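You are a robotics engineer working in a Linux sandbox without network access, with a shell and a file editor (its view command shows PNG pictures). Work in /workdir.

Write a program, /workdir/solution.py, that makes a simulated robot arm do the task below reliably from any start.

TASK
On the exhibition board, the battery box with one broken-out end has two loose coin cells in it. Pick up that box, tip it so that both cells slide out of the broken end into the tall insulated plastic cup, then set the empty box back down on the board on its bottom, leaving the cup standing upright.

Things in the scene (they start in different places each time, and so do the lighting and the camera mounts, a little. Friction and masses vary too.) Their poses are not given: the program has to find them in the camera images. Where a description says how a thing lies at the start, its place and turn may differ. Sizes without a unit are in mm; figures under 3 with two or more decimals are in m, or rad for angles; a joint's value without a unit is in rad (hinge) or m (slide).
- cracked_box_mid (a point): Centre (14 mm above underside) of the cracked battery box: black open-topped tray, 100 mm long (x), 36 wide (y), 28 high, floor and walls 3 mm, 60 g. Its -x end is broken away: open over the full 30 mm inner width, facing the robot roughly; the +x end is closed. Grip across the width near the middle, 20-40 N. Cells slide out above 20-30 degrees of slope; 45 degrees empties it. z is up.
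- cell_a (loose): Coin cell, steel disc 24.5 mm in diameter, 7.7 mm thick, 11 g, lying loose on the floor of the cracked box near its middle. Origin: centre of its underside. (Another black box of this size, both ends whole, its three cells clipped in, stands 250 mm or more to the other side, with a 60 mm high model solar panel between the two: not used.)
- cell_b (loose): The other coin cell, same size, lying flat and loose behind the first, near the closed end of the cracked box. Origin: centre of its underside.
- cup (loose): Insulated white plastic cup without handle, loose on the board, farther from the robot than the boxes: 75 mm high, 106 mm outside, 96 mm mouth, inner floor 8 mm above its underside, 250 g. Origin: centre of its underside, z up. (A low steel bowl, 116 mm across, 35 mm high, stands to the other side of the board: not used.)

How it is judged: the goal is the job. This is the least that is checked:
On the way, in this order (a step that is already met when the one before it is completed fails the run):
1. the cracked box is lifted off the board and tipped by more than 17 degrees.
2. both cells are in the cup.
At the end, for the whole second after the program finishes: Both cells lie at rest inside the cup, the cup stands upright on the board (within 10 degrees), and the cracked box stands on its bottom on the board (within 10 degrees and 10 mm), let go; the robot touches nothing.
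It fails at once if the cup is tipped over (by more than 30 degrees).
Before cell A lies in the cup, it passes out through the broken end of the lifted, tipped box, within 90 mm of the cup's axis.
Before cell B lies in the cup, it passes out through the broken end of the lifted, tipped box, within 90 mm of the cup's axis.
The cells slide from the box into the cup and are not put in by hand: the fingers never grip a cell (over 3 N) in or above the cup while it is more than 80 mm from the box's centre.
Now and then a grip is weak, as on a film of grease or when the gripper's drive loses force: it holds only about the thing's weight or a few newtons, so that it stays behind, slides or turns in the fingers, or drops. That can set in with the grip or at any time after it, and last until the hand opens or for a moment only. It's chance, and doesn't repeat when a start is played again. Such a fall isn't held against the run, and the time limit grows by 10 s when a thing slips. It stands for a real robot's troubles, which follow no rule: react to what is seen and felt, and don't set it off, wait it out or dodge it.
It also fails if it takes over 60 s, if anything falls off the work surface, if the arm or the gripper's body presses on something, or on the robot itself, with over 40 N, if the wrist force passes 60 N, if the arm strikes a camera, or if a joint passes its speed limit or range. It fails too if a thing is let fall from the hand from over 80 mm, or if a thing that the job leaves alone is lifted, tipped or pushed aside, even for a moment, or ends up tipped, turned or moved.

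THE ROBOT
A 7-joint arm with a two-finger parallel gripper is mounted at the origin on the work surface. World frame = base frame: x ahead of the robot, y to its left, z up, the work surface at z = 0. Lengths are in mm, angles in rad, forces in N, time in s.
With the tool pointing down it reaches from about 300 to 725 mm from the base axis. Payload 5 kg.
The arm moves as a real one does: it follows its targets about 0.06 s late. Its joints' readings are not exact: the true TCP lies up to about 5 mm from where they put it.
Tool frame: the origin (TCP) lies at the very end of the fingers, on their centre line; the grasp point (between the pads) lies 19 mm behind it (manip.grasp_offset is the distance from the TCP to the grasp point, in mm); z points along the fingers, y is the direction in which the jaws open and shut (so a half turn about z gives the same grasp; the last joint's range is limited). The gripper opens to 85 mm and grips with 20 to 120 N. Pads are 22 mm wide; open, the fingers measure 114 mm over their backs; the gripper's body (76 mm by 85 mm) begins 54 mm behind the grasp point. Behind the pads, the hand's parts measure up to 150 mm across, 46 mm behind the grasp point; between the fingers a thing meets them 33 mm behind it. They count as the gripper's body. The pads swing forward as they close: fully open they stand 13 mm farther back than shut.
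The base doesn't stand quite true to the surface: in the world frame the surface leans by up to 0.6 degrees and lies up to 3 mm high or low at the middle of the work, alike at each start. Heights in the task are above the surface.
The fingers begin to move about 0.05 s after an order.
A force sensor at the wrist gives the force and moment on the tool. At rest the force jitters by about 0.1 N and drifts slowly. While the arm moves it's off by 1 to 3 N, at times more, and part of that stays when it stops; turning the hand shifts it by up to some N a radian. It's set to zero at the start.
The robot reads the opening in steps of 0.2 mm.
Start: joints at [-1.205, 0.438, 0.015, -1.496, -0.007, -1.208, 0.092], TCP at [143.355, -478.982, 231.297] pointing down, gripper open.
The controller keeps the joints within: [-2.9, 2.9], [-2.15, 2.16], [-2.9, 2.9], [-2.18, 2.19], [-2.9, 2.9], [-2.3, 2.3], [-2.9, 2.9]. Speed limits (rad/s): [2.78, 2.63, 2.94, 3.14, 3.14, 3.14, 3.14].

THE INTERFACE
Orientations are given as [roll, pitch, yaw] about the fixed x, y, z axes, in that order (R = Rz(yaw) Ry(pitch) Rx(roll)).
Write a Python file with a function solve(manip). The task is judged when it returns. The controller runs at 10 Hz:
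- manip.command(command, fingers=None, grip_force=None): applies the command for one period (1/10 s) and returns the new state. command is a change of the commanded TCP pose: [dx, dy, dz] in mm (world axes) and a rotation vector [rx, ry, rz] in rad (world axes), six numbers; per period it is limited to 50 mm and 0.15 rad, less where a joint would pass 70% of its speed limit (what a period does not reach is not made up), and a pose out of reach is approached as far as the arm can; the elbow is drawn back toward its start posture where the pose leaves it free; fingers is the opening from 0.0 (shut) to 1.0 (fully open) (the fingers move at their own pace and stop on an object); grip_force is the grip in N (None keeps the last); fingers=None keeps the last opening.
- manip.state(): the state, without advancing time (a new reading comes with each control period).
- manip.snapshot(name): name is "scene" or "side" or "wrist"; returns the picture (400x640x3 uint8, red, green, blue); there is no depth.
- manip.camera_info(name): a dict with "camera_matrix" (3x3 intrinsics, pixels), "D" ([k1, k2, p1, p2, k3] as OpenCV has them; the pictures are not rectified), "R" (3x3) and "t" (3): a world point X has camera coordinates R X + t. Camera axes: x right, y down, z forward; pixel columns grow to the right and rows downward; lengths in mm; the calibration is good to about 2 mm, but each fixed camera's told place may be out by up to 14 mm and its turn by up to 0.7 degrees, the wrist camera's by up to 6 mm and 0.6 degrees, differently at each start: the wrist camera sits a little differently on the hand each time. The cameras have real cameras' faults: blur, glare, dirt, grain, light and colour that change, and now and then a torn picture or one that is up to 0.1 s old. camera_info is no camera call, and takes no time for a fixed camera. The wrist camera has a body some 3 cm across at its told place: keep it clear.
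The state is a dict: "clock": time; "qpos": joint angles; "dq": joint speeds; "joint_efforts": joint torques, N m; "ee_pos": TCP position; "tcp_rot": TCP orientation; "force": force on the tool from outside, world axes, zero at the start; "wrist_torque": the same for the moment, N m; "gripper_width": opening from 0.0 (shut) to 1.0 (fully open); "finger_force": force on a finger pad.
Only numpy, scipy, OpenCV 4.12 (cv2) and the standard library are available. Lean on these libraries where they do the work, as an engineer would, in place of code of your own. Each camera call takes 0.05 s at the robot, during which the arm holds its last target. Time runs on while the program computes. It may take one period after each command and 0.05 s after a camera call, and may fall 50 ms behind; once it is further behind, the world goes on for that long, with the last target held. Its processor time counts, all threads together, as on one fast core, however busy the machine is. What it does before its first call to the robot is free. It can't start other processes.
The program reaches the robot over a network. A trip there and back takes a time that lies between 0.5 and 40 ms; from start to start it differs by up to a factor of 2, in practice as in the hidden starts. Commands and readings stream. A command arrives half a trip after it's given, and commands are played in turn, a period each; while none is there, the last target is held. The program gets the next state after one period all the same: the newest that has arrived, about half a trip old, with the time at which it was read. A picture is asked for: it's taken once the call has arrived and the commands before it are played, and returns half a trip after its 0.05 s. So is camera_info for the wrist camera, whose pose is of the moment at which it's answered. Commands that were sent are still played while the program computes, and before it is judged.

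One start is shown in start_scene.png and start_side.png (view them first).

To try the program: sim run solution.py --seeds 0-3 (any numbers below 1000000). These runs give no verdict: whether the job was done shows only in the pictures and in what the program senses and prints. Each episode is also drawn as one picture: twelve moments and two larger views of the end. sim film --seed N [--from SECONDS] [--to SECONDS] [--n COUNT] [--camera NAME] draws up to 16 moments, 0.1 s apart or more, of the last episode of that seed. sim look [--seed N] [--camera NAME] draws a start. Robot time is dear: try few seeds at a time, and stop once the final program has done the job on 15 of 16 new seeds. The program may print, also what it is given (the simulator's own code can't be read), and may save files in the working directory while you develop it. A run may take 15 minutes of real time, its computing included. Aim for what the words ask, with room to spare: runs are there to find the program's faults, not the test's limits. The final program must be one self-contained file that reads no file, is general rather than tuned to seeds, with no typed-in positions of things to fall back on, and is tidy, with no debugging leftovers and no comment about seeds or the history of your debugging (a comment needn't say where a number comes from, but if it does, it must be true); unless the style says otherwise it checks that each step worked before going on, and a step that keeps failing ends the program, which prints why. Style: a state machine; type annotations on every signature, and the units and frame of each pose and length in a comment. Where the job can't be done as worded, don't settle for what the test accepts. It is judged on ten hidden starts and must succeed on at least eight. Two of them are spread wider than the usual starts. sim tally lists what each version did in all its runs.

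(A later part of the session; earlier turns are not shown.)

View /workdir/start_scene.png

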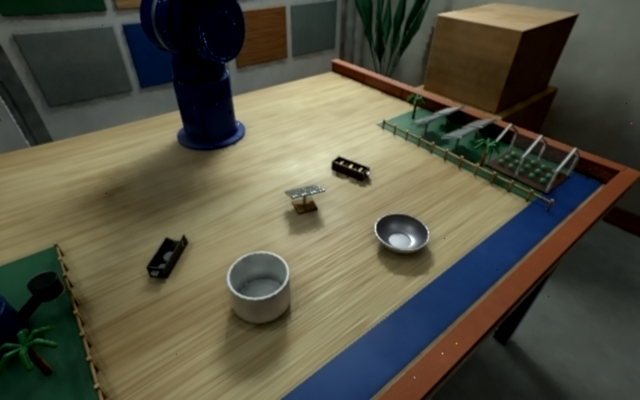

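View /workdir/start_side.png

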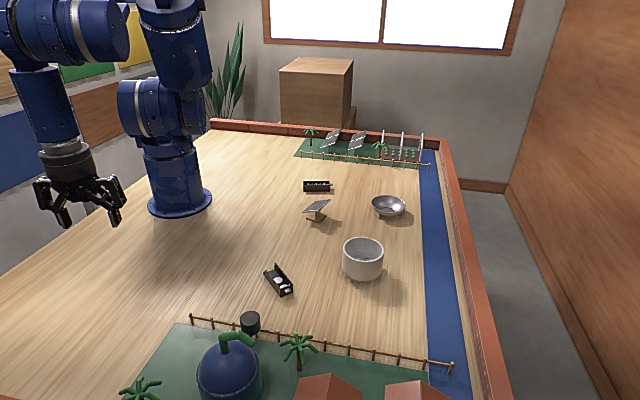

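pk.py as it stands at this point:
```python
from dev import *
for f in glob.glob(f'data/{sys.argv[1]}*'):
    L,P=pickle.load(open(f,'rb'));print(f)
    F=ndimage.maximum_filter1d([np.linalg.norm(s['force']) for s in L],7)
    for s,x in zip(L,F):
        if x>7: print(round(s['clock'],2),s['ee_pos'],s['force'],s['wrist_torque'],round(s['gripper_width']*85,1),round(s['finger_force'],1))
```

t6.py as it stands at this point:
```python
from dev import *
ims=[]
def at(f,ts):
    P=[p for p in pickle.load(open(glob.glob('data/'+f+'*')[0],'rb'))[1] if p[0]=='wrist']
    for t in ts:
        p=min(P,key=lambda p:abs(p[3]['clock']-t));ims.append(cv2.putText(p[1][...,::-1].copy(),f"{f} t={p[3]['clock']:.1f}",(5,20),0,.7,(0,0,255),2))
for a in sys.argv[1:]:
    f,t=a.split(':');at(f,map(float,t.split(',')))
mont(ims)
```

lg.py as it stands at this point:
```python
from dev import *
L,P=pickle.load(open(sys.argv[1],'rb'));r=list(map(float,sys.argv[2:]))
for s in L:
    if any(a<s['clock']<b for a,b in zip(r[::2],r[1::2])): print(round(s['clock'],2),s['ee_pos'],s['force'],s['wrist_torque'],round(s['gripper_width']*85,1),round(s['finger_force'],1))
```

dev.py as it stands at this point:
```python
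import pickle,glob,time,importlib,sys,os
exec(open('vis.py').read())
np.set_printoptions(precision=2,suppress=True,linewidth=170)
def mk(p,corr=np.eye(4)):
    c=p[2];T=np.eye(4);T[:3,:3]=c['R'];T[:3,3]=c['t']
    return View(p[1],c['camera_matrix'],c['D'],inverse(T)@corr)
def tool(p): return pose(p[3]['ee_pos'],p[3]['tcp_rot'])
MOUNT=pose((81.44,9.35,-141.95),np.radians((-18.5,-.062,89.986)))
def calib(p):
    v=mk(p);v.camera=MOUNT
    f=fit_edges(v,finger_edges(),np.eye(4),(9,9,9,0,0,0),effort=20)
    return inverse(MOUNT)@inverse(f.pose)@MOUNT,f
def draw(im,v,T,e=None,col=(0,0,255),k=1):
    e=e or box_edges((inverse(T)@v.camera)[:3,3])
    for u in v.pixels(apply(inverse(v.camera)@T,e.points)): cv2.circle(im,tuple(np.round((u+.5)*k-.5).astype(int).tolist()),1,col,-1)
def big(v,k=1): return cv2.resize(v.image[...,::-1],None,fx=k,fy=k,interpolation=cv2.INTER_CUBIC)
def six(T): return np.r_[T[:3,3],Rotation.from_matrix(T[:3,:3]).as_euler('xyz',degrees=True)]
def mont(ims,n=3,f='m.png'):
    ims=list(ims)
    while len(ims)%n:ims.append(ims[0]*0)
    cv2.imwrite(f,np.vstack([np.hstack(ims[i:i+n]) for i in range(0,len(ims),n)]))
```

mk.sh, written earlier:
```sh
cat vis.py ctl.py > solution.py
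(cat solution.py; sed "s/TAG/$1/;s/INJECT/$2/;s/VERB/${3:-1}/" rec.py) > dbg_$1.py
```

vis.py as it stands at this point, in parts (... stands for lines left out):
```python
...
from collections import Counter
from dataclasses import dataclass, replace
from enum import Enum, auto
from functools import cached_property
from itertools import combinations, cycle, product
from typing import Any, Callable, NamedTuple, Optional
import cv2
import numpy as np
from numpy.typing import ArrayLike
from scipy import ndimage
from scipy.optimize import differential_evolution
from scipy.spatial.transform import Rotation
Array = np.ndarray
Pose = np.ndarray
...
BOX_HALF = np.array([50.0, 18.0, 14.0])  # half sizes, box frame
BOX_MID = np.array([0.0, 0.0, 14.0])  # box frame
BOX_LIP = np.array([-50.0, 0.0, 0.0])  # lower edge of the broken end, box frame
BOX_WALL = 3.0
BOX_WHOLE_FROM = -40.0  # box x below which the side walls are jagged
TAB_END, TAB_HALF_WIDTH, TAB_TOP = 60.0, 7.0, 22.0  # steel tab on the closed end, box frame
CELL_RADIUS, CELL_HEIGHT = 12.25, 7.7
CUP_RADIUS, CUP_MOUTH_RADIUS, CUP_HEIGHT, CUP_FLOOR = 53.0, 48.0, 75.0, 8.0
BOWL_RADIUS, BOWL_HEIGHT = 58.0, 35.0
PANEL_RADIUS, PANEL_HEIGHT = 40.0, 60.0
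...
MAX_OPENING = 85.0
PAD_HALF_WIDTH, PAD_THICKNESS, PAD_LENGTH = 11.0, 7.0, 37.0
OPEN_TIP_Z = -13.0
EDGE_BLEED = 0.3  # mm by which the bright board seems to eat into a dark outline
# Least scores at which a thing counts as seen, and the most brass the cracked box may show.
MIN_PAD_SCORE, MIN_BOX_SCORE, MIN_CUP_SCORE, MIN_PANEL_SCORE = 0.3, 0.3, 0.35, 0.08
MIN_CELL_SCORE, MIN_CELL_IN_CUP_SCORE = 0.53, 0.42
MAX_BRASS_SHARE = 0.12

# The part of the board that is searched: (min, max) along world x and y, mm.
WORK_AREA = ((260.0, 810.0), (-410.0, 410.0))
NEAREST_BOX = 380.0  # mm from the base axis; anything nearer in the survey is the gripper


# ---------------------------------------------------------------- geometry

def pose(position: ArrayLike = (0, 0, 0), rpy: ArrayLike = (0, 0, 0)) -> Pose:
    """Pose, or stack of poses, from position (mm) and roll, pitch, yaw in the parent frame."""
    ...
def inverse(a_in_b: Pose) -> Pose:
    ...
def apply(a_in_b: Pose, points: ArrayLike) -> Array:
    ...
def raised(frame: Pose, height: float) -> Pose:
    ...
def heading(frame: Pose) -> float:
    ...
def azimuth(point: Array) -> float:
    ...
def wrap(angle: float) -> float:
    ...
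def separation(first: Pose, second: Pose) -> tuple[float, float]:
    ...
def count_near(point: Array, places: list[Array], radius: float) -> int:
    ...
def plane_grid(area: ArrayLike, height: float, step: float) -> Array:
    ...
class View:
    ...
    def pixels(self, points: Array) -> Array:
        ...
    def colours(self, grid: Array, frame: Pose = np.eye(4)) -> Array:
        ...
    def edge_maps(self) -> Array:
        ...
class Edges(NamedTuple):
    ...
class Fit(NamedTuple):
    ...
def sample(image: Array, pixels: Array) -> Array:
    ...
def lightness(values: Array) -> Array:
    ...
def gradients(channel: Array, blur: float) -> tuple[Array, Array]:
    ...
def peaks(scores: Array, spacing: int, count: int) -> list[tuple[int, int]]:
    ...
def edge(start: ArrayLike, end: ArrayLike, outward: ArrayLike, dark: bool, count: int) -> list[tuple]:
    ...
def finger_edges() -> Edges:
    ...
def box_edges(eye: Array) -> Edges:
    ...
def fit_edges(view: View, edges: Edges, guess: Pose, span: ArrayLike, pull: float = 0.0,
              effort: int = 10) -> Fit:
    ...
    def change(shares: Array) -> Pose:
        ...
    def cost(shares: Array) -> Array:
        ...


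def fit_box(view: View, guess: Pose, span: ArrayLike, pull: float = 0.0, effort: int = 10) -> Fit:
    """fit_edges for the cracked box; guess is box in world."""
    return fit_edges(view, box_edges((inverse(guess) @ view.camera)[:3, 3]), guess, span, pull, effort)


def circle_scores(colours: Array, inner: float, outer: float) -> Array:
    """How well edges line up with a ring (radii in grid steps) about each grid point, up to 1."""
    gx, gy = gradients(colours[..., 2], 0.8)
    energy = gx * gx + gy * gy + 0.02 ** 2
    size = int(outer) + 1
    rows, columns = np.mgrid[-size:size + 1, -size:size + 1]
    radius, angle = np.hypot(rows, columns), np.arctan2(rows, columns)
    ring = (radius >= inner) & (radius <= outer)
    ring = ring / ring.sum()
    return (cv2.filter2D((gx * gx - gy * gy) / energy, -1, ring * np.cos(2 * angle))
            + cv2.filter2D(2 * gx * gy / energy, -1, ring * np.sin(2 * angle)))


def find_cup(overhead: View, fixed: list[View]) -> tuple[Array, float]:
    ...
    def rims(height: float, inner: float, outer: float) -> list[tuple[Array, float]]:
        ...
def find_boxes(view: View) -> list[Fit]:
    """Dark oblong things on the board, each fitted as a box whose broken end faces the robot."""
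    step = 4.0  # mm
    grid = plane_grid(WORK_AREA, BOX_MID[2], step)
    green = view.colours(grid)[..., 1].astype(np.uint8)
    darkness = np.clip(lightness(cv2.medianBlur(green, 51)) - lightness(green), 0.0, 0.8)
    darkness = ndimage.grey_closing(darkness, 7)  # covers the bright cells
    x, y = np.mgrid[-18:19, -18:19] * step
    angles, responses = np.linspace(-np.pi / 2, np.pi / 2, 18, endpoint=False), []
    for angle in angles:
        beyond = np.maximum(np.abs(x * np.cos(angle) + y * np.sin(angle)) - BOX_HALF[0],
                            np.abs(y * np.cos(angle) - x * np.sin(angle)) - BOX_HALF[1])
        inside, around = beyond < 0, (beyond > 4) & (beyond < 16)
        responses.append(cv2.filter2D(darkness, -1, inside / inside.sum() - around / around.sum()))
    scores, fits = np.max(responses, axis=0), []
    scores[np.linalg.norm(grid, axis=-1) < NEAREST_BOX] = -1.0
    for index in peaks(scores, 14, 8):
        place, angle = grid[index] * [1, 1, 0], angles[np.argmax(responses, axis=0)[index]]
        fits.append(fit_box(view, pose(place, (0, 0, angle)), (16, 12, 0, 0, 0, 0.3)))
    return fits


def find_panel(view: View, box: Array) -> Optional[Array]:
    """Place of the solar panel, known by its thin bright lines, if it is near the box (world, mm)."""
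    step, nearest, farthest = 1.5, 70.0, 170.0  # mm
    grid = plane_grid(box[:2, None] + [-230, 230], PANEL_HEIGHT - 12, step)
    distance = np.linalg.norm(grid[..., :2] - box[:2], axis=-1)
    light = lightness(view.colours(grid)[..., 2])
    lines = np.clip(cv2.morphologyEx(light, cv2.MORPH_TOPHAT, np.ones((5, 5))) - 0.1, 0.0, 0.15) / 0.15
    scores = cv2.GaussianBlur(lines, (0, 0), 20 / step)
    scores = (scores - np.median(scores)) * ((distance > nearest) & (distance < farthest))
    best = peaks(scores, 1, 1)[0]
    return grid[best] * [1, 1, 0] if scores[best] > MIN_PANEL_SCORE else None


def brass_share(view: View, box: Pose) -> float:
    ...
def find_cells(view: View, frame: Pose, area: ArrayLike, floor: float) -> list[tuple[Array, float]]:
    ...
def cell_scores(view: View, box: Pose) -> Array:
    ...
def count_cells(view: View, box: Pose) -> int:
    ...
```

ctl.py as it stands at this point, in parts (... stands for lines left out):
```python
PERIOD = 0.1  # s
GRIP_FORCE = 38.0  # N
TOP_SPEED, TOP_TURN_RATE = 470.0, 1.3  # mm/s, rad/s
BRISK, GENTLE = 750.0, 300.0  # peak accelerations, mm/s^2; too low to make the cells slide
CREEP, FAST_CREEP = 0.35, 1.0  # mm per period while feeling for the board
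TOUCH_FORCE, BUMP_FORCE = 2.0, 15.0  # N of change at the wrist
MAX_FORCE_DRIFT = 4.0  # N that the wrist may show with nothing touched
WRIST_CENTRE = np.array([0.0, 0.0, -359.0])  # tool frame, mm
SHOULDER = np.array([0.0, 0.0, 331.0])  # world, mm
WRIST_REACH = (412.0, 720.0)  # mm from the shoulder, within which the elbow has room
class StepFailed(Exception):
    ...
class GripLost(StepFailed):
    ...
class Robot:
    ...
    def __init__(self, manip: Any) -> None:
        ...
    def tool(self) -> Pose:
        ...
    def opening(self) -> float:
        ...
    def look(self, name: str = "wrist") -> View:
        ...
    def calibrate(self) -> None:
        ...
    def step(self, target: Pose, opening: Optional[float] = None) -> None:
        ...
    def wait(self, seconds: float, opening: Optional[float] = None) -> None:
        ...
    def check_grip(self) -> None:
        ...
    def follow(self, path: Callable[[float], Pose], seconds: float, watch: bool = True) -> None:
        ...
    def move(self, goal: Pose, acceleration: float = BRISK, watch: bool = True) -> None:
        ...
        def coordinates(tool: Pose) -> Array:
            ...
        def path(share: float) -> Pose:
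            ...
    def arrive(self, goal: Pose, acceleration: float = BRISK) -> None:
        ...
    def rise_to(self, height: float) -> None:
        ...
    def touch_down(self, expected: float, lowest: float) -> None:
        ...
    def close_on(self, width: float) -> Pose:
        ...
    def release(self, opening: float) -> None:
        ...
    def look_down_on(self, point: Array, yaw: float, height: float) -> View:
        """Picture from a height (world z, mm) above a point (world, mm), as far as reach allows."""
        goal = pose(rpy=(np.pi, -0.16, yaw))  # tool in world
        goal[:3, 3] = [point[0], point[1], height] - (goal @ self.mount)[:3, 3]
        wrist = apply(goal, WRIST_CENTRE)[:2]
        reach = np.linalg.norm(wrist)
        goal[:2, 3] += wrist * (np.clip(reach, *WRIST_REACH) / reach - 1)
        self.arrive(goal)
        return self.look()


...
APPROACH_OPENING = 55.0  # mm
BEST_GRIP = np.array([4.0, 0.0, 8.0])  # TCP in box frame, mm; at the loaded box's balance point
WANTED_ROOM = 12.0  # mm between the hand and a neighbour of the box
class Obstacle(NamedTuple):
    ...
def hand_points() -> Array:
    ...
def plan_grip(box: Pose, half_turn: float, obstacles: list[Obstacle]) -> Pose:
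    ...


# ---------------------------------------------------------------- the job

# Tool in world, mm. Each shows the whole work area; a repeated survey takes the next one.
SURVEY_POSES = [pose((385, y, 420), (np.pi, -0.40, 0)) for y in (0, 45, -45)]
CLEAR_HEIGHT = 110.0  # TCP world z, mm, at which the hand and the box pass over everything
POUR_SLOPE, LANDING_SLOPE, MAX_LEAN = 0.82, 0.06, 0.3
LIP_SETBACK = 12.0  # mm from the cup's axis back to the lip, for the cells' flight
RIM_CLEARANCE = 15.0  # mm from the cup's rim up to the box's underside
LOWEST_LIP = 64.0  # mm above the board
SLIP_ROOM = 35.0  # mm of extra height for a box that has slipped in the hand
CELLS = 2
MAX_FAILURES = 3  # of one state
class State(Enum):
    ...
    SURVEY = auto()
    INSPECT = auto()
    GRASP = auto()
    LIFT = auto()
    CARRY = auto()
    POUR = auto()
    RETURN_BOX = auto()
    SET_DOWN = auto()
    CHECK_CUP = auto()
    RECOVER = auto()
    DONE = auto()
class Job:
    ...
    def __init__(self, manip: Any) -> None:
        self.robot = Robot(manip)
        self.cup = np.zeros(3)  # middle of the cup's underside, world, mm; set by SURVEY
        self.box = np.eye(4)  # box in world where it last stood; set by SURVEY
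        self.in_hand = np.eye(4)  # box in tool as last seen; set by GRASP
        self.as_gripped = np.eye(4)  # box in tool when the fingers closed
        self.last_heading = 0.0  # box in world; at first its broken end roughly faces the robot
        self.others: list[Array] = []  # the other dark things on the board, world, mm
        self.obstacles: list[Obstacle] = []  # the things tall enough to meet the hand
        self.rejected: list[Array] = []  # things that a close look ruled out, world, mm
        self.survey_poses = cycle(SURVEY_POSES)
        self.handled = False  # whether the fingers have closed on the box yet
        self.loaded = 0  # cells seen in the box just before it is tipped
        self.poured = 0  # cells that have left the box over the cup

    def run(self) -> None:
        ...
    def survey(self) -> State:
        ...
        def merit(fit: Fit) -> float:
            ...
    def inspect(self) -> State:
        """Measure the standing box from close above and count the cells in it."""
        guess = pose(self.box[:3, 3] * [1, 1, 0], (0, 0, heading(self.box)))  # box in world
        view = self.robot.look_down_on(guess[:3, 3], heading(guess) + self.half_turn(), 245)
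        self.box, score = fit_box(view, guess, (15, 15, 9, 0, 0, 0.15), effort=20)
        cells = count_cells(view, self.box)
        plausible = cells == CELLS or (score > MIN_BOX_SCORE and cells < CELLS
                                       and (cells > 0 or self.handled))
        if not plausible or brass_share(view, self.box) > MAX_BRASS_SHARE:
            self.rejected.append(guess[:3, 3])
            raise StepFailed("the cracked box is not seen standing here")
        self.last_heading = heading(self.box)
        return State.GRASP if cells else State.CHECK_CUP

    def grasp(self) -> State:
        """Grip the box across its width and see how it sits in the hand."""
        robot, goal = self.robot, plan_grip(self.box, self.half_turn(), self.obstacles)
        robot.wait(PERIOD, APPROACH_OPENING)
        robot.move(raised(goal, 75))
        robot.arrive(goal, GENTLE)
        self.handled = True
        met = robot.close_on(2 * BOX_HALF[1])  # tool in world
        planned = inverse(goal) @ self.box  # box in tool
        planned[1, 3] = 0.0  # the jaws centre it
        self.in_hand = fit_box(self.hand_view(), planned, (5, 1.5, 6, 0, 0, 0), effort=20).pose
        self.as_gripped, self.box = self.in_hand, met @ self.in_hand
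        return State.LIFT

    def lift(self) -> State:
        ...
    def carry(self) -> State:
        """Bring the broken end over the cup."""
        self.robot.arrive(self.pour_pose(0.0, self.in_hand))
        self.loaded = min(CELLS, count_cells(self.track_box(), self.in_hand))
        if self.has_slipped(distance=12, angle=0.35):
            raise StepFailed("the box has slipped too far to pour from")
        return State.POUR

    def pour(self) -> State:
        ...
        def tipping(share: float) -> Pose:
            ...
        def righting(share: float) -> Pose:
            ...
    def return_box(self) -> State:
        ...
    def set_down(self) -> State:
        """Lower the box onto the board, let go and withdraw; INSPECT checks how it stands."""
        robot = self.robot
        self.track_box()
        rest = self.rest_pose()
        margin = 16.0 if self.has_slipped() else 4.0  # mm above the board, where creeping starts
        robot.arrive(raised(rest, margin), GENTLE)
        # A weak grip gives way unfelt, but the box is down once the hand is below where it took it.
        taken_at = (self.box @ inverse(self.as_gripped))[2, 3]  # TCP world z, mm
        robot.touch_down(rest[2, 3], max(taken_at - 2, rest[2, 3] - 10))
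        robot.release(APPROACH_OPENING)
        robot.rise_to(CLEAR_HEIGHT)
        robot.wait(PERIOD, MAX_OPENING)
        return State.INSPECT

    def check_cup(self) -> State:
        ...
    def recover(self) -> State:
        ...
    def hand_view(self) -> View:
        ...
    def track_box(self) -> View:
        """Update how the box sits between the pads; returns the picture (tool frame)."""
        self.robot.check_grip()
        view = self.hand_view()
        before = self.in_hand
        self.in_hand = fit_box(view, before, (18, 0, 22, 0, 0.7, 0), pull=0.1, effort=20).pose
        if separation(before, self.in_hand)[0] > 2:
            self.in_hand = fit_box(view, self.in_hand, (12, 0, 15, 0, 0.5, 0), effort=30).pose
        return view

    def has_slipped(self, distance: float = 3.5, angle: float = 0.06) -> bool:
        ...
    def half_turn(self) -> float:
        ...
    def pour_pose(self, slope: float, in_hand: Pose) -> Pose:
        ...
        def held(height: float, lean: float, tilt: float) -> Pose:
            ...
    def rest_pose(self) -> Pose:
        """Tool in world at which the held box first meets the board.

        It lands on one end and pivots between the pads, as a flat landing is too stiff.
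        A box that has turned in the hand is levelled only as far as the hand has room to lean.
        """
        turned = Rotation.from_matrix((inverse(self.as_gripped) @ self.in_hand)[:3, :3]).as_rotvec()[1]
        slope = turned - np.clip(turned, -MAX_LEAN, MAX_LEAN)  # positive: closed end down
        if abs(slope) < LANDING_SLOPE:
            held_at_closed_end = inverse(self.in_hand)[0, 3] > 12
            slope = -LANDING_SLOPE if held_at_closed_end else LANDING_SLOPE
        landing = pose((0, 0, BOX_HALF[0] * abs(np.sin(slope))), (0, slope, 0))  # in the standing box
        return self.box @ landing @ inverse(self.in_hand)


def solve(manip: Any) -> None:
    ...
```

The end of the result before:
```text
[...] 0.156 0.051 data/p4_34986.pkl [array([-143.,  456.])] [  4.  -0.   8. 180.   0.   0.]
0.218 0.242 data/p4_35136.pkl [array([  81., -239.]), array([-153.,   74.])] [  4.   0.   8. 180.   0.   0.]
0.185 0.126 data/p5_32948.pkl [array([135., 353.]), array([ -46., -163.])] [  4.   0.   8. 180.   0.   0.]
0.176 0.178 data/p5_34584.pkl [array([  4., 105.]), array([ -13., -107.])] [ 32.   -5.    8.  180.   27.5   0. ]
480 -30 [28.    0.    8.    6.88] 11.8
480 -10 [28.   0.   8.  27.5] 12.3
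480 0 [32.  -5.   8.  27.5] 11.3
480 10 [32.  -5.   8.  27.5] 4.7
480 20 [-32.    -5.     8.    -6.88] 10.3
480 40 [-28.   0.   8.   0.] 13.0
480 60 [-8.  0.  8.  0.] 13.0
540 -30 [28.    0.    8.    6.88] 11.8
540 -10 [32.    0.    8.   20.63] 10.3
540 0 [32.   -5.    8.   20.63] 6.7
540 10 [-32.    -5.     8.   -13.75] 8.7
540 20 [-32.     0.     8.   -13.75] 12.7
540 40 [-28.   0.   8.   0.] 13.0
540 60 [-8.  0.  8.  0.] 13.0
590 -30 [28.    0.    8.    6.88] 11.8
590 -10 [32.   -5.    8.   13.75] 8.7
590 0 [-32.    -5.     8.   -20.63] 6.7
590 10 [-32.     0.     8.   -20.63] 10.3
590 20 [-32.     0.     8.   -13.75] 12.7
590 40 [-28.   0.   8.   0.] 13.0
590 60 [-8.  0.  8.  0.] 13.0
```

```bash
cd /workdir; python3 - <<'E'
s=open('vis.py').read()
def rep(a,b):
    global s
    assert a in s,a
    s=s.replace(a,b)
rep("    scores = (scores - np.median(scores)) * ((distance > nearest) & (distance < farthest))\n","""    on_open_board = ((np.linalg.norm(grid, axis=-1) > NEAREST_THING)
                     & (np.abs(grid[..., 1]) < WORK_AREA[1][1] - 100))  # off the gripper and fences
    scores = (scores - np.median(scores)) * (on_open_board & (distance > near) & (distance < far))
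""")
rep("step, nearest, farthest","step, near, far");rep("NEAREST_BOX","NEAREST_THING")
open('vis.py','w').write(s)
s=open('ctl.py').read()
rep("        self.loaded = min(CELLS, count_cells(self.track_box(), self.in_hand))\n","""        view = self.track_box()
        if self.has_slipped():
            self.loaded = min(self.loaded, count_cells(view, self.in_hand))
""")
rep("        self.last_heading = heading(self.box)\n","        self.last_heading, self.loaded = heading(self.box), cells\n")
rep("cells seen in the box just before it is tipped","cells last seen in the box before it is tipped")
open('ctl.py','w').write(s)
E
sh mk.sh p6 None 1 && for s in 100 205 215; do sim run dbg_p6.py --seeds $s; done; python3 pk.py p6;  sim film --seed 100 --from 7 --to 16 --n 12 --camera scene
```

```text
unused ['solve'] long []
seed 100: ran (28.1 s, 0.34 s of it while the program computed)
  peaks (forces smoothed over 0.04 s; joint_speed as a share of its limit): {'wrist_N': 11.22, 'joint_speed': 0.56}
  printed:
    data/p6_34584.pkl
       > 0.0 survey box [0. 0. 0. 0. 0. 0.] hand [0. 0. 0. 0. 0. 0.] [0. 0. 0.]
       > 2.8 inspect box [525.35  82.63   0.     0.     0.   -17.71] hand [0. 0. 0. 0. 0. 0.] [562. 182.   0.]
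       > 5.3 grasp box [525.58  82.6   -4.     0.     0.   -18.66] hand [0. 0. 0. 0. 0. 0.] [562. 182.   0.]
       > 8.9 lift box [520.74  80.51  -6.43   0.05  -0.21 -18.7 ] hand [-27.27  -1.4   27.63 180.    27.5    0.  ] [562. 182.   0.]
       > 10.4 carry box [520.74  80.51  -6.43   0.05  -0.21 -18.7 ] hand [-27.22  -1.4   27.99 180.    27.92   0.  ] [562. 182.   0.]
       > 12.1 pour box [520.74  80.51  -6.43   0.05  -0.21 -18.7 ] hand [-27.22  -1.4   27.99 180.    27.92   0.  ] [562. 182.   0.]
       > 16.9 return_box box [520.74  80.51  -6.43   0.05  -0.21 -18.7 ] hand [-27.85  -1.4   28.89 180.    28.06   0.  ] [562. 182.   0.]
       > 18.2 set_down box [520.74  80.51  -6.43   0.05  -0.21 -18.7 ] hand [-27.85  -1.4   28.89 180.    28.06   0.  ] [562. 182.   0.]
       > 23.4 inspect box [520.74  80.51  -6.43   0.05  -0.21 -18.7 ] hand [-27.85  -1.4   28.89 180.    28.06   0.  ] [562. 182.   0.]
       > 24.8 check_cup box [523.38  75.89  -3.89   0.     0.   -21.26] hand [-27.85  -1.4   28.89 180.    28.06   0.  ] [562. 182.   0.]
    Done: 2 cells poured, 2 of them seen lying flat in the cup.
seed 100 drawn, picture: /workdir/pics/film_38_100.png
1 run
seed 205: ran (28.79 s, 0.47 s of it while the program computed)
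  peaks (forces smoothed over 0.04 s; joint_speed as a share of its limit): {'wrist_N': 4.89, 'joint_speed': 0.39}
  printed:
    data/p6_34079.pkl
       > 0.0 survey box [0. 0. 0. 0. 0. 0.] hand [0. 0. 0. 0. 0. 0.] [0. 0. 0.]
       > 2.8 inspect box [548.33 261.54   0.     0.     0.     3.16] hand [0. 0. 0. 0. 0. 0.] [584. 116.   0.]
       > 5.6 grasp box [550.37 263.64  -4.7    0.     0.     2.66] hand [0. 0. 0. 0. 0. 0.] [584. 116.   0.]
       > 8.8 lift box [552.22 264.18  -4.23   0.12  -0.22   2.66] hand [  -3.13   -0.03    9.48 -180.      0.      0.  ] [584. 116.   0.]
       > 10.3 carry box [552.22 264.18  -4.23   0.12  -0.22   2.66] hand [  -3.33   -0.03    9.67 -180.      0.04    0.  ] [584. 116.   0.]
       > 12.7 pour box [552.22 264.18  -4.23   0.12  -0.22   2.66] hand [  -3.18   -0.03    9.75 -180.     -0.47    0.  ] [584. 116.   0.]
       > 17.4 return_box box [552.22 264.18  -4.23   0.12  -0.22   2.66] hand [  -3.29   -0.03    9.98 -180.     -0.52    0.  ] [584. 116.   0.]
       > 19.4 set_down box [552.22 264.18  -4.23   0.12  -0.22   2.66] hand [  -3.29   -0.03    9.98 -180.     -0.52    0.  ] [584. 116.   0.]
       > 24.4 inspect box [552.22 264.18  -4.23   0.12  -0.22   2.66] hand [  -3.48   -0.03    9.94 -180.     -0.29    0.  ] [584. 116.   0.]
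       > 25.4 check_cup box [552.59 261.13  -3.47   0.     0.     2.08] hand [  -3.48   -0.03    9.94 -180.     -0.29    0.  ] [584. 116.   0.]
    Done: 2 cells poured, 2 of them seen lying flat in the cup.
seed 205 drawn, picture: /workdir/pics/film_39_205.png
1 run
seed 215: ran (21.07 s, 0.62 s of it while the program computed)
  peaks (forces smoothed over 0.04 s; joint_speed as a share of its limit): {'wrist_N': 10.25, 'joint_speed': 0.51}
  printed:
    data/p6_35128.pkl
       > 0.0 survey box [0. 0. 0. 0. 0. 0.] hand [0. 0. 0. 0. 0. 0.] [0. 0. 0.]
       > 2.8 inspect box [428.14  69.37   0.     0.     0.    22.47] hand [0. 0. 0. 0. 0. 0.] [600. 108.   0.]
       > 5.5 grasp box [429.8   68.82  -9.     0.     0.    22.49] hand [0. 0. 0. 0. 0. 0.] [600. 108.   0.]
       > 8.6 lift box [429.3   71.77  -8.26  -0.05  -0.25  22.49] hand [ 27.51   1.33  13.27 180.     0.     0.  ] [600. 108.   0.]
    9.1 s, LIFT: the box slips in the fingers
       > 9.1 recover box [429.3   71.77  -8.26  -0.05  -0.25  22.49] hand [  24.1     1.33   29.03 -180.    -19.1     0.  ] [600. 108.   0.]
       > 9.1 set_down box [429.3   71.77  -8.26  -0.05  -0.25  22.49] hand [  24.1     1.33   29.03 -180.    -19.1     0.  ] [600. 108.   0.]
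       > 16.9 inspect box [429.3   71.77  -8.26  -0.05  -0.25  22.49] hand [  24.1     1.33   29.03 -180.    -19.1     0.  ] [600. 108.   0.]
       > 18.0 check_cup box [430.    68.58  -3.2    0.     0.    18.68] hand [  24.1     1.33   29.03 -180.    -19.1     0.  ] [600. 108.   0.]
    Giving up: the box is empty, but a cell seems to have missed the cup.
seed 215 drawn, picture: /workdir/pics/film_40_215.png
1 run
data/p6_35128.pkl
data/p6_34079.pkl
data/p6_34584.pkl
picture: /workdir/pics/part_2_100.png
```

```bash
cd /workdir; python3 t6.py p6_35128:2.9,5.5,8.6,9.1,18,25 p6_34584:8.9,12.1,15.2; python3 lg.py data/p6_35128.pkl 7.8 10.5
```

View /workdir/m.png

View /workdir/pics/part_2_100.png

```text
7.83 [400.38  61.88   3.2 ] [-1.5  -1.55 -0.17] [-0.03  0.02 -0.03] 55.0 0.0
7.93 [399.95  61.75   3.37] [-1.36 -1.6  -0.12] [-0.02  0.01  0.01] 55.0 0.0
8.03 [400.01  61.78   3.51] [-1.27 -2.2   0.05] [-0.03  0.01 -0.01] 55.0 0.0
8.13 [401.4   62.13   3.53] [-1.3  -1.89  0.24] [-0.02  0.   -0.01] 52.6 0.0
8.23 [402.7   62.5    3.96] [-0.92 -1.35 -0.28] [-0.01  0.03 -0.02] 40.3 0.0
8.33 [403.52  62.6    4.39] [-1.56 -2.36  0.11] [-0.08  0.03 -0.02] 37.6 0.1
8.43 [403.31  62.46   4.88] [-0.74 -1.86 -0.29] [-0.02 -0.01 -0.01] 35.5 36.9
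8.53 [401.77  62.2    5.16] [-0.71 -1.43 -0.28] [-0.01 -0.03 -0.  ] 35.5 36.9
8.63 [400.26  61.88   5.72] [-1.05 -1.79 -0.15] [-0.02  0.02 -0.01] 35.5 36.9
8.83 [401.5   62.01   9.57] [-1.76 -1.75 -0.85] [-0.04  0.04  0.  ] 35.5 37.0
8.93 [400.94  62.33  11.81] [-2.2  -1.03 -1.76] [-0.    0.05 -0.01] 35.5 37.0
9.03 [400.98  62.08  17.68] [-0.95 -1.7  -1.72] [-0.05  0.05 -0.02] 35.5 37.0
9.13 [402.84  62.34  24.76] [-1.6  -1.87 -0.48] [-0.04  0.02 -0.  ] 35.5 37.0
9.5 [403.82  62.74  27.43] [-1.28 -2.12 -0.89] [-0.04  0.05 -0.03] 35.5 37.0
9.6 [403.52  63.38  27.33] [-1.4  -1.92 -0.93] [-0.03  0.05 -0.02] 35.5 37.0
9.7 [404.41  63.63  26.42] [-0.5  -1.75  0.01] [-0.01 -0.01 -0.01] 35.5 37.0
9.8 [401.18  62.62  23.61] [-0.57 -1.26 -1.36] [-0.05  0.07 -0.01] 35.5 37.0
9.9 [398.87  63.17  23.39] [-0.81 -0.18 -0.73] [-0.03  0.09 -0.01] 35.5 37.0
10.0 [398.94  62.96  25.19] [-2.04 -1.48 -1.3 ] [-0.04  0.13 -0.01] 35.5 37.0
10.1 [398.27  62.51  26.92] [-0.76 -2.16 -1.41] [-0.13  0.17 -0.02] 35.5 37.0
10.2 [396.84  65.37  27.83] [-2.34 -1.48 -0.49] [-0.05  0.2  -0.01] 35.5 37.0
10.3 [397.56  64.07  29.4 ] [-1.46 -1.06 -1.22] [-0.08  0.19 -0.01] 35.5 37.0
10.4 [398.53  60.25  31.32] [-1.22 -1.83 -0.48] [-0.16  0.23 -0.03] 35.5 37.0
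```

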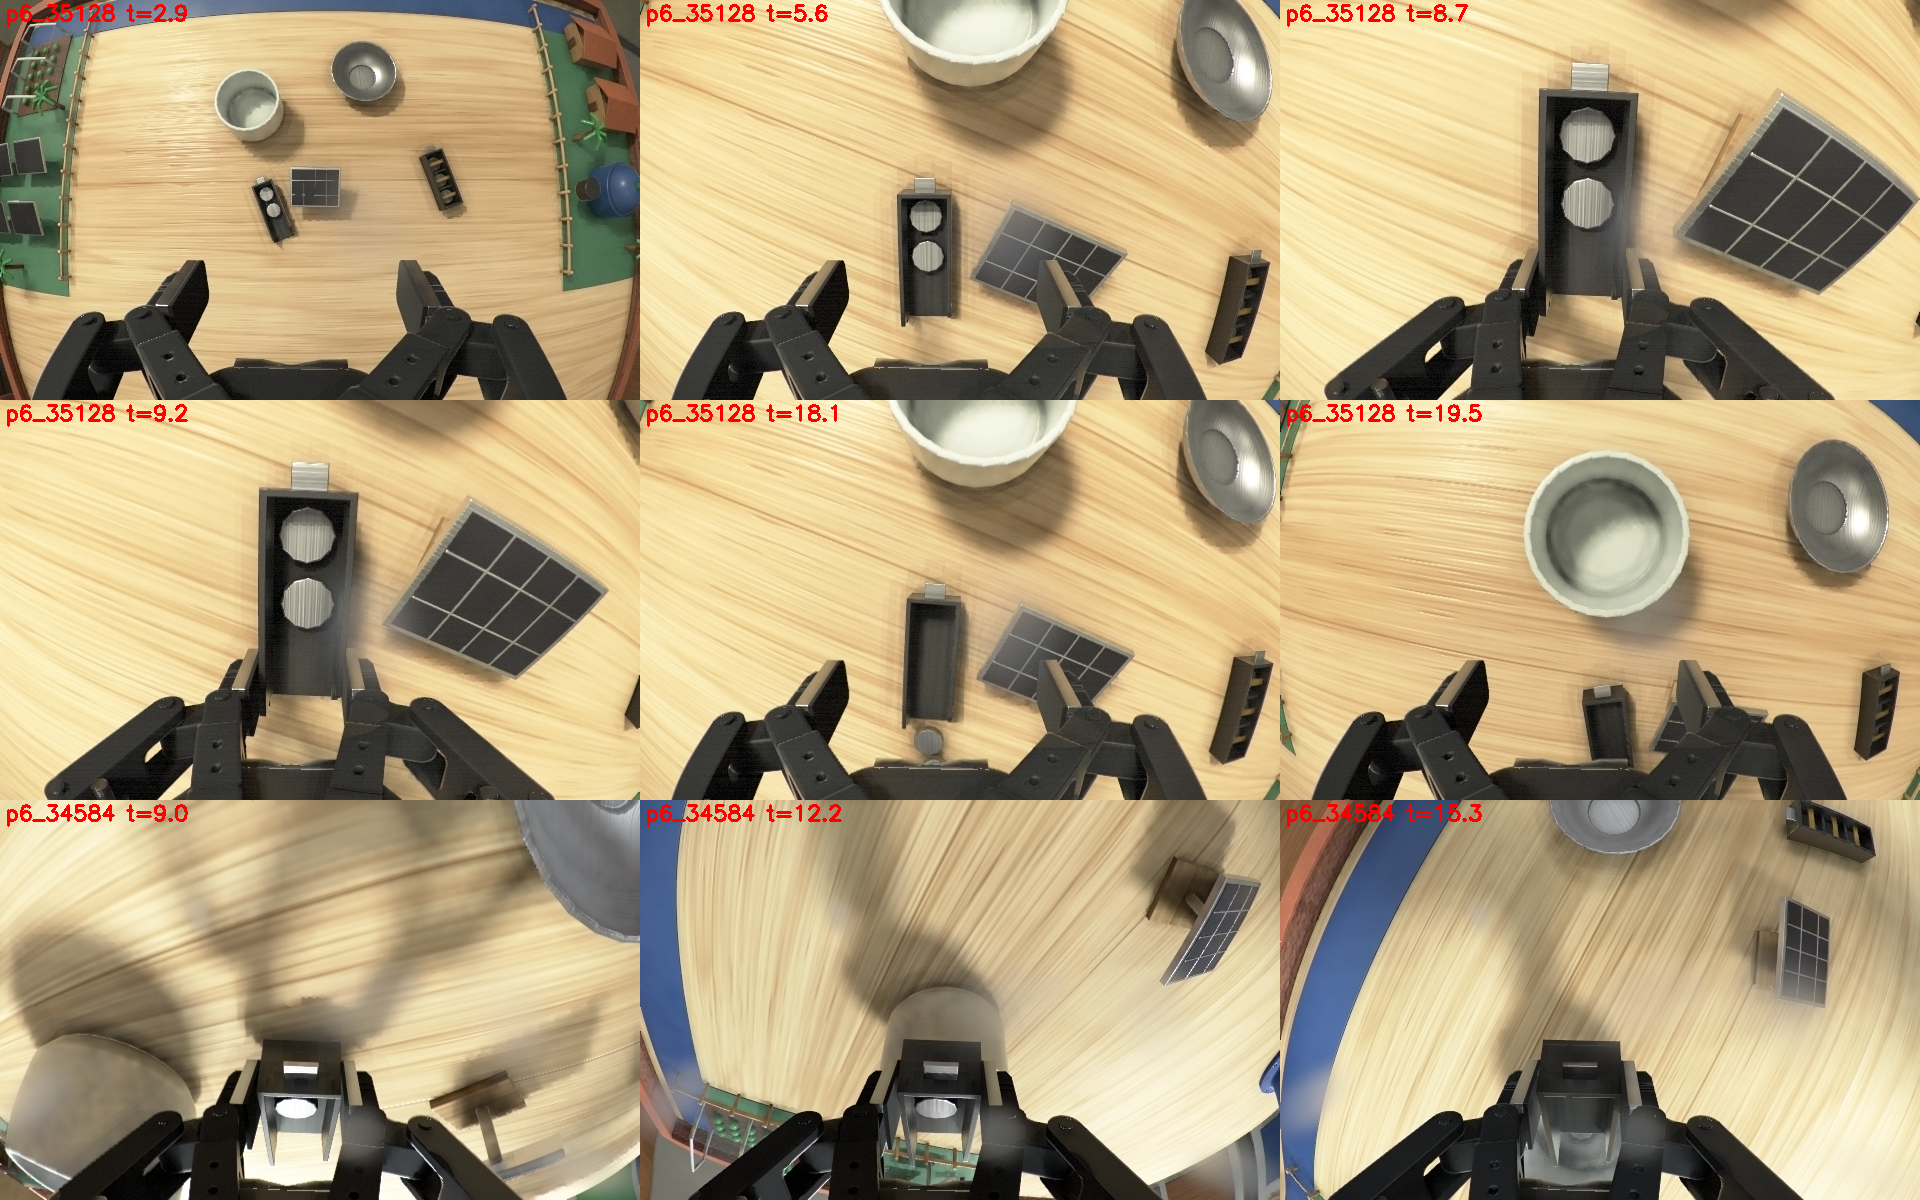

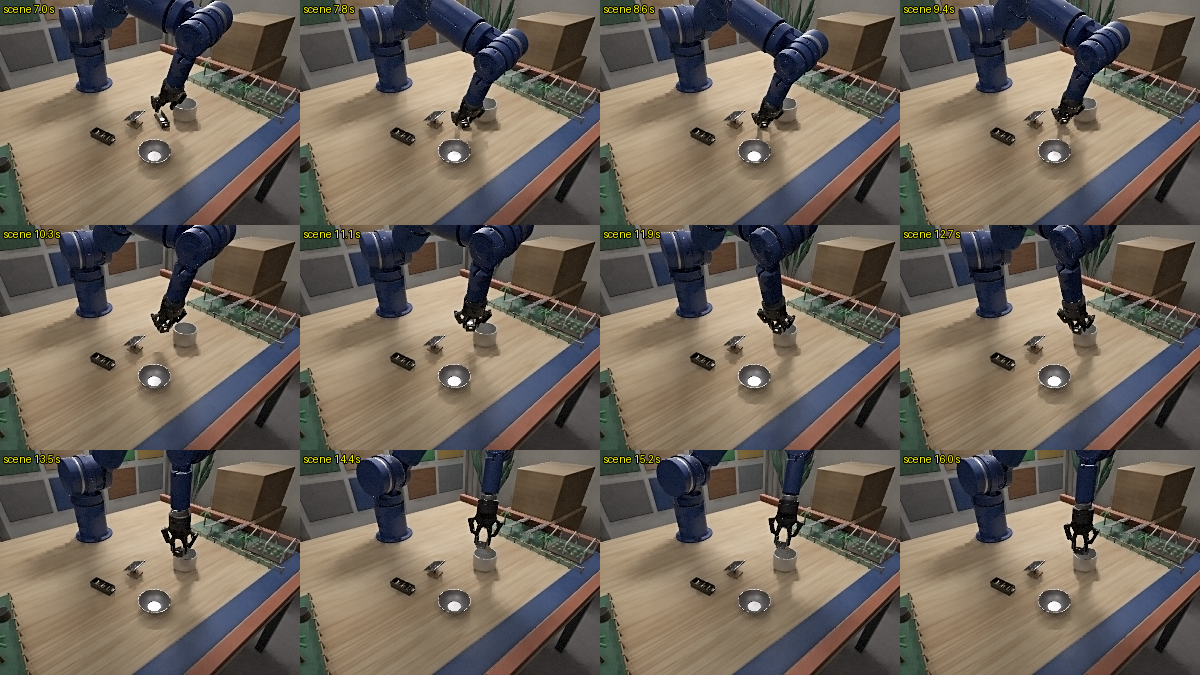

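```bash
cd /workdir; python3 - <<'E'
s=open('ctl.py').read()
def rep(a,b):
    global s
    assert a in s,a
    s=s.replace(a,b)
def sec(a,b,new):
    global s
    i=s.index(a);j=s.index(b,i);s=s[:i]+new+s[j:]
rep("        self.in_hand = fit_box(self.hand_view(), planned, (5, 1.5, 6, 0, 0, 0), effort=20).pose","        self.in_hand = fit_box(self.hand_view(), planned, (6, 3, 7, 0, 0, 0.06), 0.02, 30).pose")
sec("        before = self.in_hand\n","        return view","        self.in_hand = follow_box(view, self.in_hand)\n")
rep("np.clip(turned, -MAX_LEAN, MAX_LEAN)","np.clip(turned, *LEVELLING)")
rep("POUR_SLOPE, LANDING_SLOPE, MAX_LEAN = 0.82, 0.06, 0.3","POUR_SLOPE, LANDING_SLOPE = 0.82, 0.06\nLEVELLING = (-0.3, 0.1)  # turn in the hand that is undone for landing; little toward the broken end")
rep("is levelled only as far as the hand has room to lean.","is levelled only as far as is safe.")
rep("        goal = pose(rpy=(np.pi, -0.16, yaw))","        tilt = np.interp(np.linalg.norm(point[:2]), (440, 530), (0.0, 0.16))  # less near the base\n        goal = pose(rpy=(np.pi, -tilt, yaw))")
open('ctl.py','w').write(s)
s=open('vis.py').read()
rep("def circle_scores",'''def follow_box(view: View, last: Pose) -> Pose:
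    """Pose of the held box, given its last one (both in the view's world).

    It is taken to have slid or turned between the pads only if that fits clearly better.
    """
    stayed = fit_box(view, last, (3, 1.5, 3, 0.03, 0.04, 0.03), pull=0.03, effort=12)
    moved = fit_box(view, stayed.pose, (18, 0, 22, 0, 0.7, 0), pull=0.03, effort=20)
    if separation(stayed.pose, moved.pose)[0] > 2:
        moved = fit_box(view, moved.pose, (10, 1, 12, 0, 0.4, 0.02), effort=25)
    return moved.pose if moved.score > stayed.score + 0.05 else stayed.pose


def circle_scores''')
open('vis.py','w').write(s)
E
sh mk.sh p7 None 1
cat > t12.py <<'E'
from dev import *
rng=np.random.default_rng(0)
for f in sorted(glob.glob('data/p[3-6]*')+glob.glob('data/i*')):
    L,P=pickle.load(open(f,'rb'));W=[p for p in P if p[0]=='wrist']
    if not any(abs(p[3]['gripper_width']*85-35)<1 for p in W): continue
    C,_=calib([p for p in W if p[3]['clock']>2][0]);out=[];E=[];H=None
    G={'data/p6_34584.pkl':pose((-24.7,0,22),(np.pi,.48,0)),'data/p6_35128.pkl':pose((32,0,12),(np.pi,0,0))}.get(f,pose((-4,0,8),(np.pi,0,0)))
    for p in W:
        if p[3]['gripper_width']*85>45:H=None;continue
        v=replace(mk(p),camera=MOUNT@C)
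        if H is None:h=H=fit_box(v,G,(6,3,7,0,0,.06),.02,30).pose;H0=H;continue
        t=time.process_time();h=follow_box(v,h);t=time.process_time()-t;d,a=separation(H,h);out.append(f'{d:.1f}/{a:.2f}')
        for k in range(3):
            b=h@pose((rng.uniform(-8,8),0,rng.uniform(-16,16)),(0,rng.uniform(-.4,.4),0));E.append(separation(h,follow_box(v,b))[0])
    print(f,six(H0),' '.join(out),'| miss',sum(e>4 for e in E),'of',len(E),round(t,2))
E
python3 t12.py
```

```text
unused ['solve'] long []
data/i1_31431.pkl [ -2.01  -0.14   8.14 180.     0.    -0.  ] 0.0/0.00 0.0/0.00 0.0/0.00 0.2/0.00 0.2/0.00 0.2/0.00 0.2/0.00 | miss 0 of 21 0.11
data/i2_35882.pkl [ -3.86   0.02   9.79 180.     0.     0.  ] 0.0/0.00 0.0/0.00 0.0/0.00 | miss 2 of 9 0.1
data/i3_37797.pkl [ -2.79   0.08   6.85 180.     0.     0.09] 0.0/0.00 1.8/0.03 1.8/0.03 0.0/0.00 0.4/0.00 0.7/0.00 0.7/0.00 | miss 6 of 21 0.1
data/i4_33750.pkl [ -2.41   0.11   6.86 180.     0.     0.02] 13.2/0.02 14.5/0.02 0.0/0.00 0.2/0.00 1.8/0.01 2.3/0.00 2.2/0.03 2.2/0.03 2.4/0.04 | miss 10 of 27 0.08
data/i5_31007.pkl [ -2.77  -0.26   7.1  180.     0.     0.08] 0.0/0.00 0.0/0.00 0.0/0.00 0.0/0.00 0.0/0.00 0.2/0.00 0.2/0.00 0.2/0.00 | miss 0 of 24 0.09
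data/i6_31007.pkl [ -3.38  -0.18   8.59 180.     0.     0.06] 0.0/0.00 0.0/0.00 0.2/0.00 0.6/0.00 0.7/0.01 0.7/0.01 | miss 0 of 18 0.1
data/p3_33057.pkl [ -3.41   0.04   8.61 180.     0.     0.47] 0.0/0.00 0.0/0.00 0.0/0.00 0.0/0.00 0.0/0.00 | miss 4 of 15 0.09
data/p3_33215.pkl [ -2.19   0.07   7.39 180.     0.    -0.13] 0.0/0.00 0.2/0.00 0.4/0.00 0.4/0.00 0.4/0.00 | miss 0 of 15 0.09
data/p3_33340.pkl [ -3.11   0.06   8.03 180.     0.     0.02] 0.0/0.00 0.5/0.00 1.0/0.00 1.4/0.01 1.4/0.01 | miss 0 of 15 0.1
data/p3_35601.pkl [ -3.6    0.11   9.34 180.     0.    -0.18] 0.0/0.00 0.0/0.00 0.5/0.00 0.5/0.00 0.5/0.00 | miss 0 of 15 0.11
data/p4_34585.pkl [ -3.29   0.07   9.6  180.     0.     0.22] 0.0/0.00 0.0/0.00 0.0/0.00 0.4/0.01 0.5/0.01 | miss 5 of 15 0.09
data/p4_34986.pkl [ -2.66   0.15   8.46 180.     0.     0.23] 0.0/0.00 0.0/0.00 0.0/0.00 0.6/0.01 0.6/0.01 | miss 0 of 15 0.09
data/p4_35136.pkl [ -1.84   0.12   6.69 180.     0.     0.1 ] 0.0/0.00 0.0/0.00 0.5/0.00 0.5/0.00 0.5/0.00 | miss 4 of 15 0.09
data/p5_32948.pkl [ -2.08   0.     7.86 180.     0.     0.27] 0.0/0.00 0.0/0.00 0.0/0.00 0.6/0.00 1.2/0.00 0.9/0.00 | miss 2 of 18 0.1
data/p6_34079.pkl [ -3.03  -0.07   9.13 180.     0.    -0.01] 0.0/0.00 0.0/0.00 0.2/0.01 1.0/0.01 0.8/0.01 0.7/0.01 | miss 1 of 18 0.09
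data/p6_34584.pkl [ -25.65   -2.52   25.65 -178.33   27.46    3.62] 0.1/0.01 0.1/0.01 0.4/0.01 1.3/0.01 1.3/0.01 1.3/0.01 | miss 13 of 18 0.19
data/p6_35128.pkl [ 30.81   1.56   8.54 180.     0.     3.19] 0.0/0.00 0.0/0.00 | miss 3 of 6 0.1
```

```bash
cd /workdir; python3 - <<'E'
s=open('vis.py').read()
def rep(a,b):
    global s
    assert a in s,a
    s=s.replace(a,b)
rep("(3, 1.5, 3, 0.03, 0.04, 0.03), pull=0.03, effort=12","(4, 0, 6, 0, 0.08, 0), pull=0.02, effort=15")
rep("fit_box(view, stayed.pose, (18, 0, 22, 0, 0.7, 0), pull=0.03, effort=20)","fit_box(view, last, (18, 0, 22, 0, 0.7, 0), pull=0.03, effort=25)")
rep("(10, 1, 12, 0, 0.4, 0.02), effort=25","(10, 0, 12, 0, 0.4, 0), effort=25");rep("stayed.score + 0.05","stayed.score + 0.04")
open('vis.py','w').write(s)
s=open('ctl.py').read()
rep("        margin = 16.0 if self.has_slipped() else","        unsure = self.has_slipped() or abs(robot.state[\"finger_force\"] - GRIP_FORCE) > 4\n        margin = 16.0 if unsure else")
open('ctl.py','w').write(s)
E
sh mk.sh p7 None 1; python3 t12.py
```

```text
unused ['solve'] long []
data/i1_31431.pkl [ -2.01  -0.14   8.14 180.     0.    -0.  ] 0.0/0.00 0.2/0.00 0.0/0.00 0.3/0.00 0.5/0.00 0.5/0.00 0.5/0.00 | miss 0 of 21 0.07
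data/i2_35882.pkl [ -3.86   0.02   9.79 180.     0.     0.  ] 0.5/0.00 0.5/0.00 0.3/0.00 | miss 1 of 9 0.07
data/i3_37797.pkl [ -2.79   0.08   6.85 180.     0.     0.09] 0.8/0.01 4.8/0.05 4.8/0.05 0.2/0.00 1.1/0.01 1.0/0.00 1.0/0.00 | miss 0 of 21 0.07
data/i4_33750.pkl [ -2.41   0.11   6.86 180.     0.     0.02] 10.9/0.02 16.2/0.00 0.0/0.00 0.3/0.00 2.1/0.04 3.4/0.01 2.2/0.04 2.8/0.04 2.7/0.04 | miss 4 of 27 0.07
data/i5_31007.pkl [ -2.77  -0.26   7.1  180.     0.     0.08] 0.0/0.00 0.0/0.00 0.0/0.00 0.2/0.00 0.2/0.00 0.6/0.00 0.5/0.01 0.5/0.01 | miss 0 of 24 0.08
data/i6_31007.pkl [ -3.38  -0.18   8.59 180.     0.     0.06] 0.0/0.00 0.6/0.00 0.8/0.01 1.5/0.01 1.5/0.01 1.3/0.01 | miss 0 of 18 0.08
data/p3_33057.pkl [ -3.41   0.04   8.61 180.     0.     0.47] 0.4/0.00 0.4/0.00 1.0/0.00 0.8/0.01 0.8/0.01 | miss 3 of 15 0.08
data/p3_33215.pkl [ -2.19   0.07   7.39 180.     0.    -0.13] 0.0/0.00 1.0/0.01 1.0/0.00 1.3/0.01 0.6/0.00 | miss 0 of 15 0.07
data/p3_33340.pkl [ -3.11   0.06   8.03 180.     0.     0.02] 0.5/0.00 1.1/0.00 1.4/0.00 1.4/0.01 1.3/0.01 | miss 0 of 15 0.08
data/p3_35601.pkl [ -3.6    0.11   9.34 180.     0.    -0.18] 0.2/0.00 0.2/0.00 0.4/0.00 0.4/0.00 0.4/0.00 | miss 0 of 15 0.08
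data/p4_34585.pkl [ -3.29   0.07   9.6  180.     0.     0.22] 0.1/0.00 0.7/0.00 1.0/0.01 1.0/0.01 1.0/0.01 | miss 5 of 15 0.06
data/p4_34986.pkl [ -2.66   0.15   8.46 180.     0.     0.23] 0.1/0.00 0.2/0.00 0.3/0.00 0.3/0.00 0.3/0.00 | miss 0 of 15 0.07
data/p4_35136.pkl [ -1.84   0.12   6.69 180.     0.     0.1 ] 0.0/0.00 0.6/0.00 1.3/0.00 1.3/0.00 0.8/0.01 | miss 0 of 15 0.08
data/p5_32948.pkl [ -2.08   0.     7.86 180.     0.     0.27] 0.0/0.00 0.0/0.00 0.4/0.00 1.2/0.00 1.4/0.01 1.1/0.01 | miss 0 of 18 0.08
data/p6_34079.pkl [ -3.03  -0.07   9.13 180.     0.    -0.01] 0.3/0.00 0.3/0.00 0.3/0.01 1.0/0.01 0.5/0.01 0.7/0.01 | miss 0 of 18 0.08
data/p6_34584.pkl [ -25.65   -2.52   25.65 -178.33   27.46    3.62] 0.2/0.01 0.2/0.01 0.5/0.01 1.2/0.00 28.2/0.49 28.2/0.49 | miss 11 of 18 0.11
data/p6_35128.pkl [ 30.81   1.56   8.54 180.     0.     3.19] 0.1/0.00 0.1/0.00 | miss 0 of 6 0.07
```

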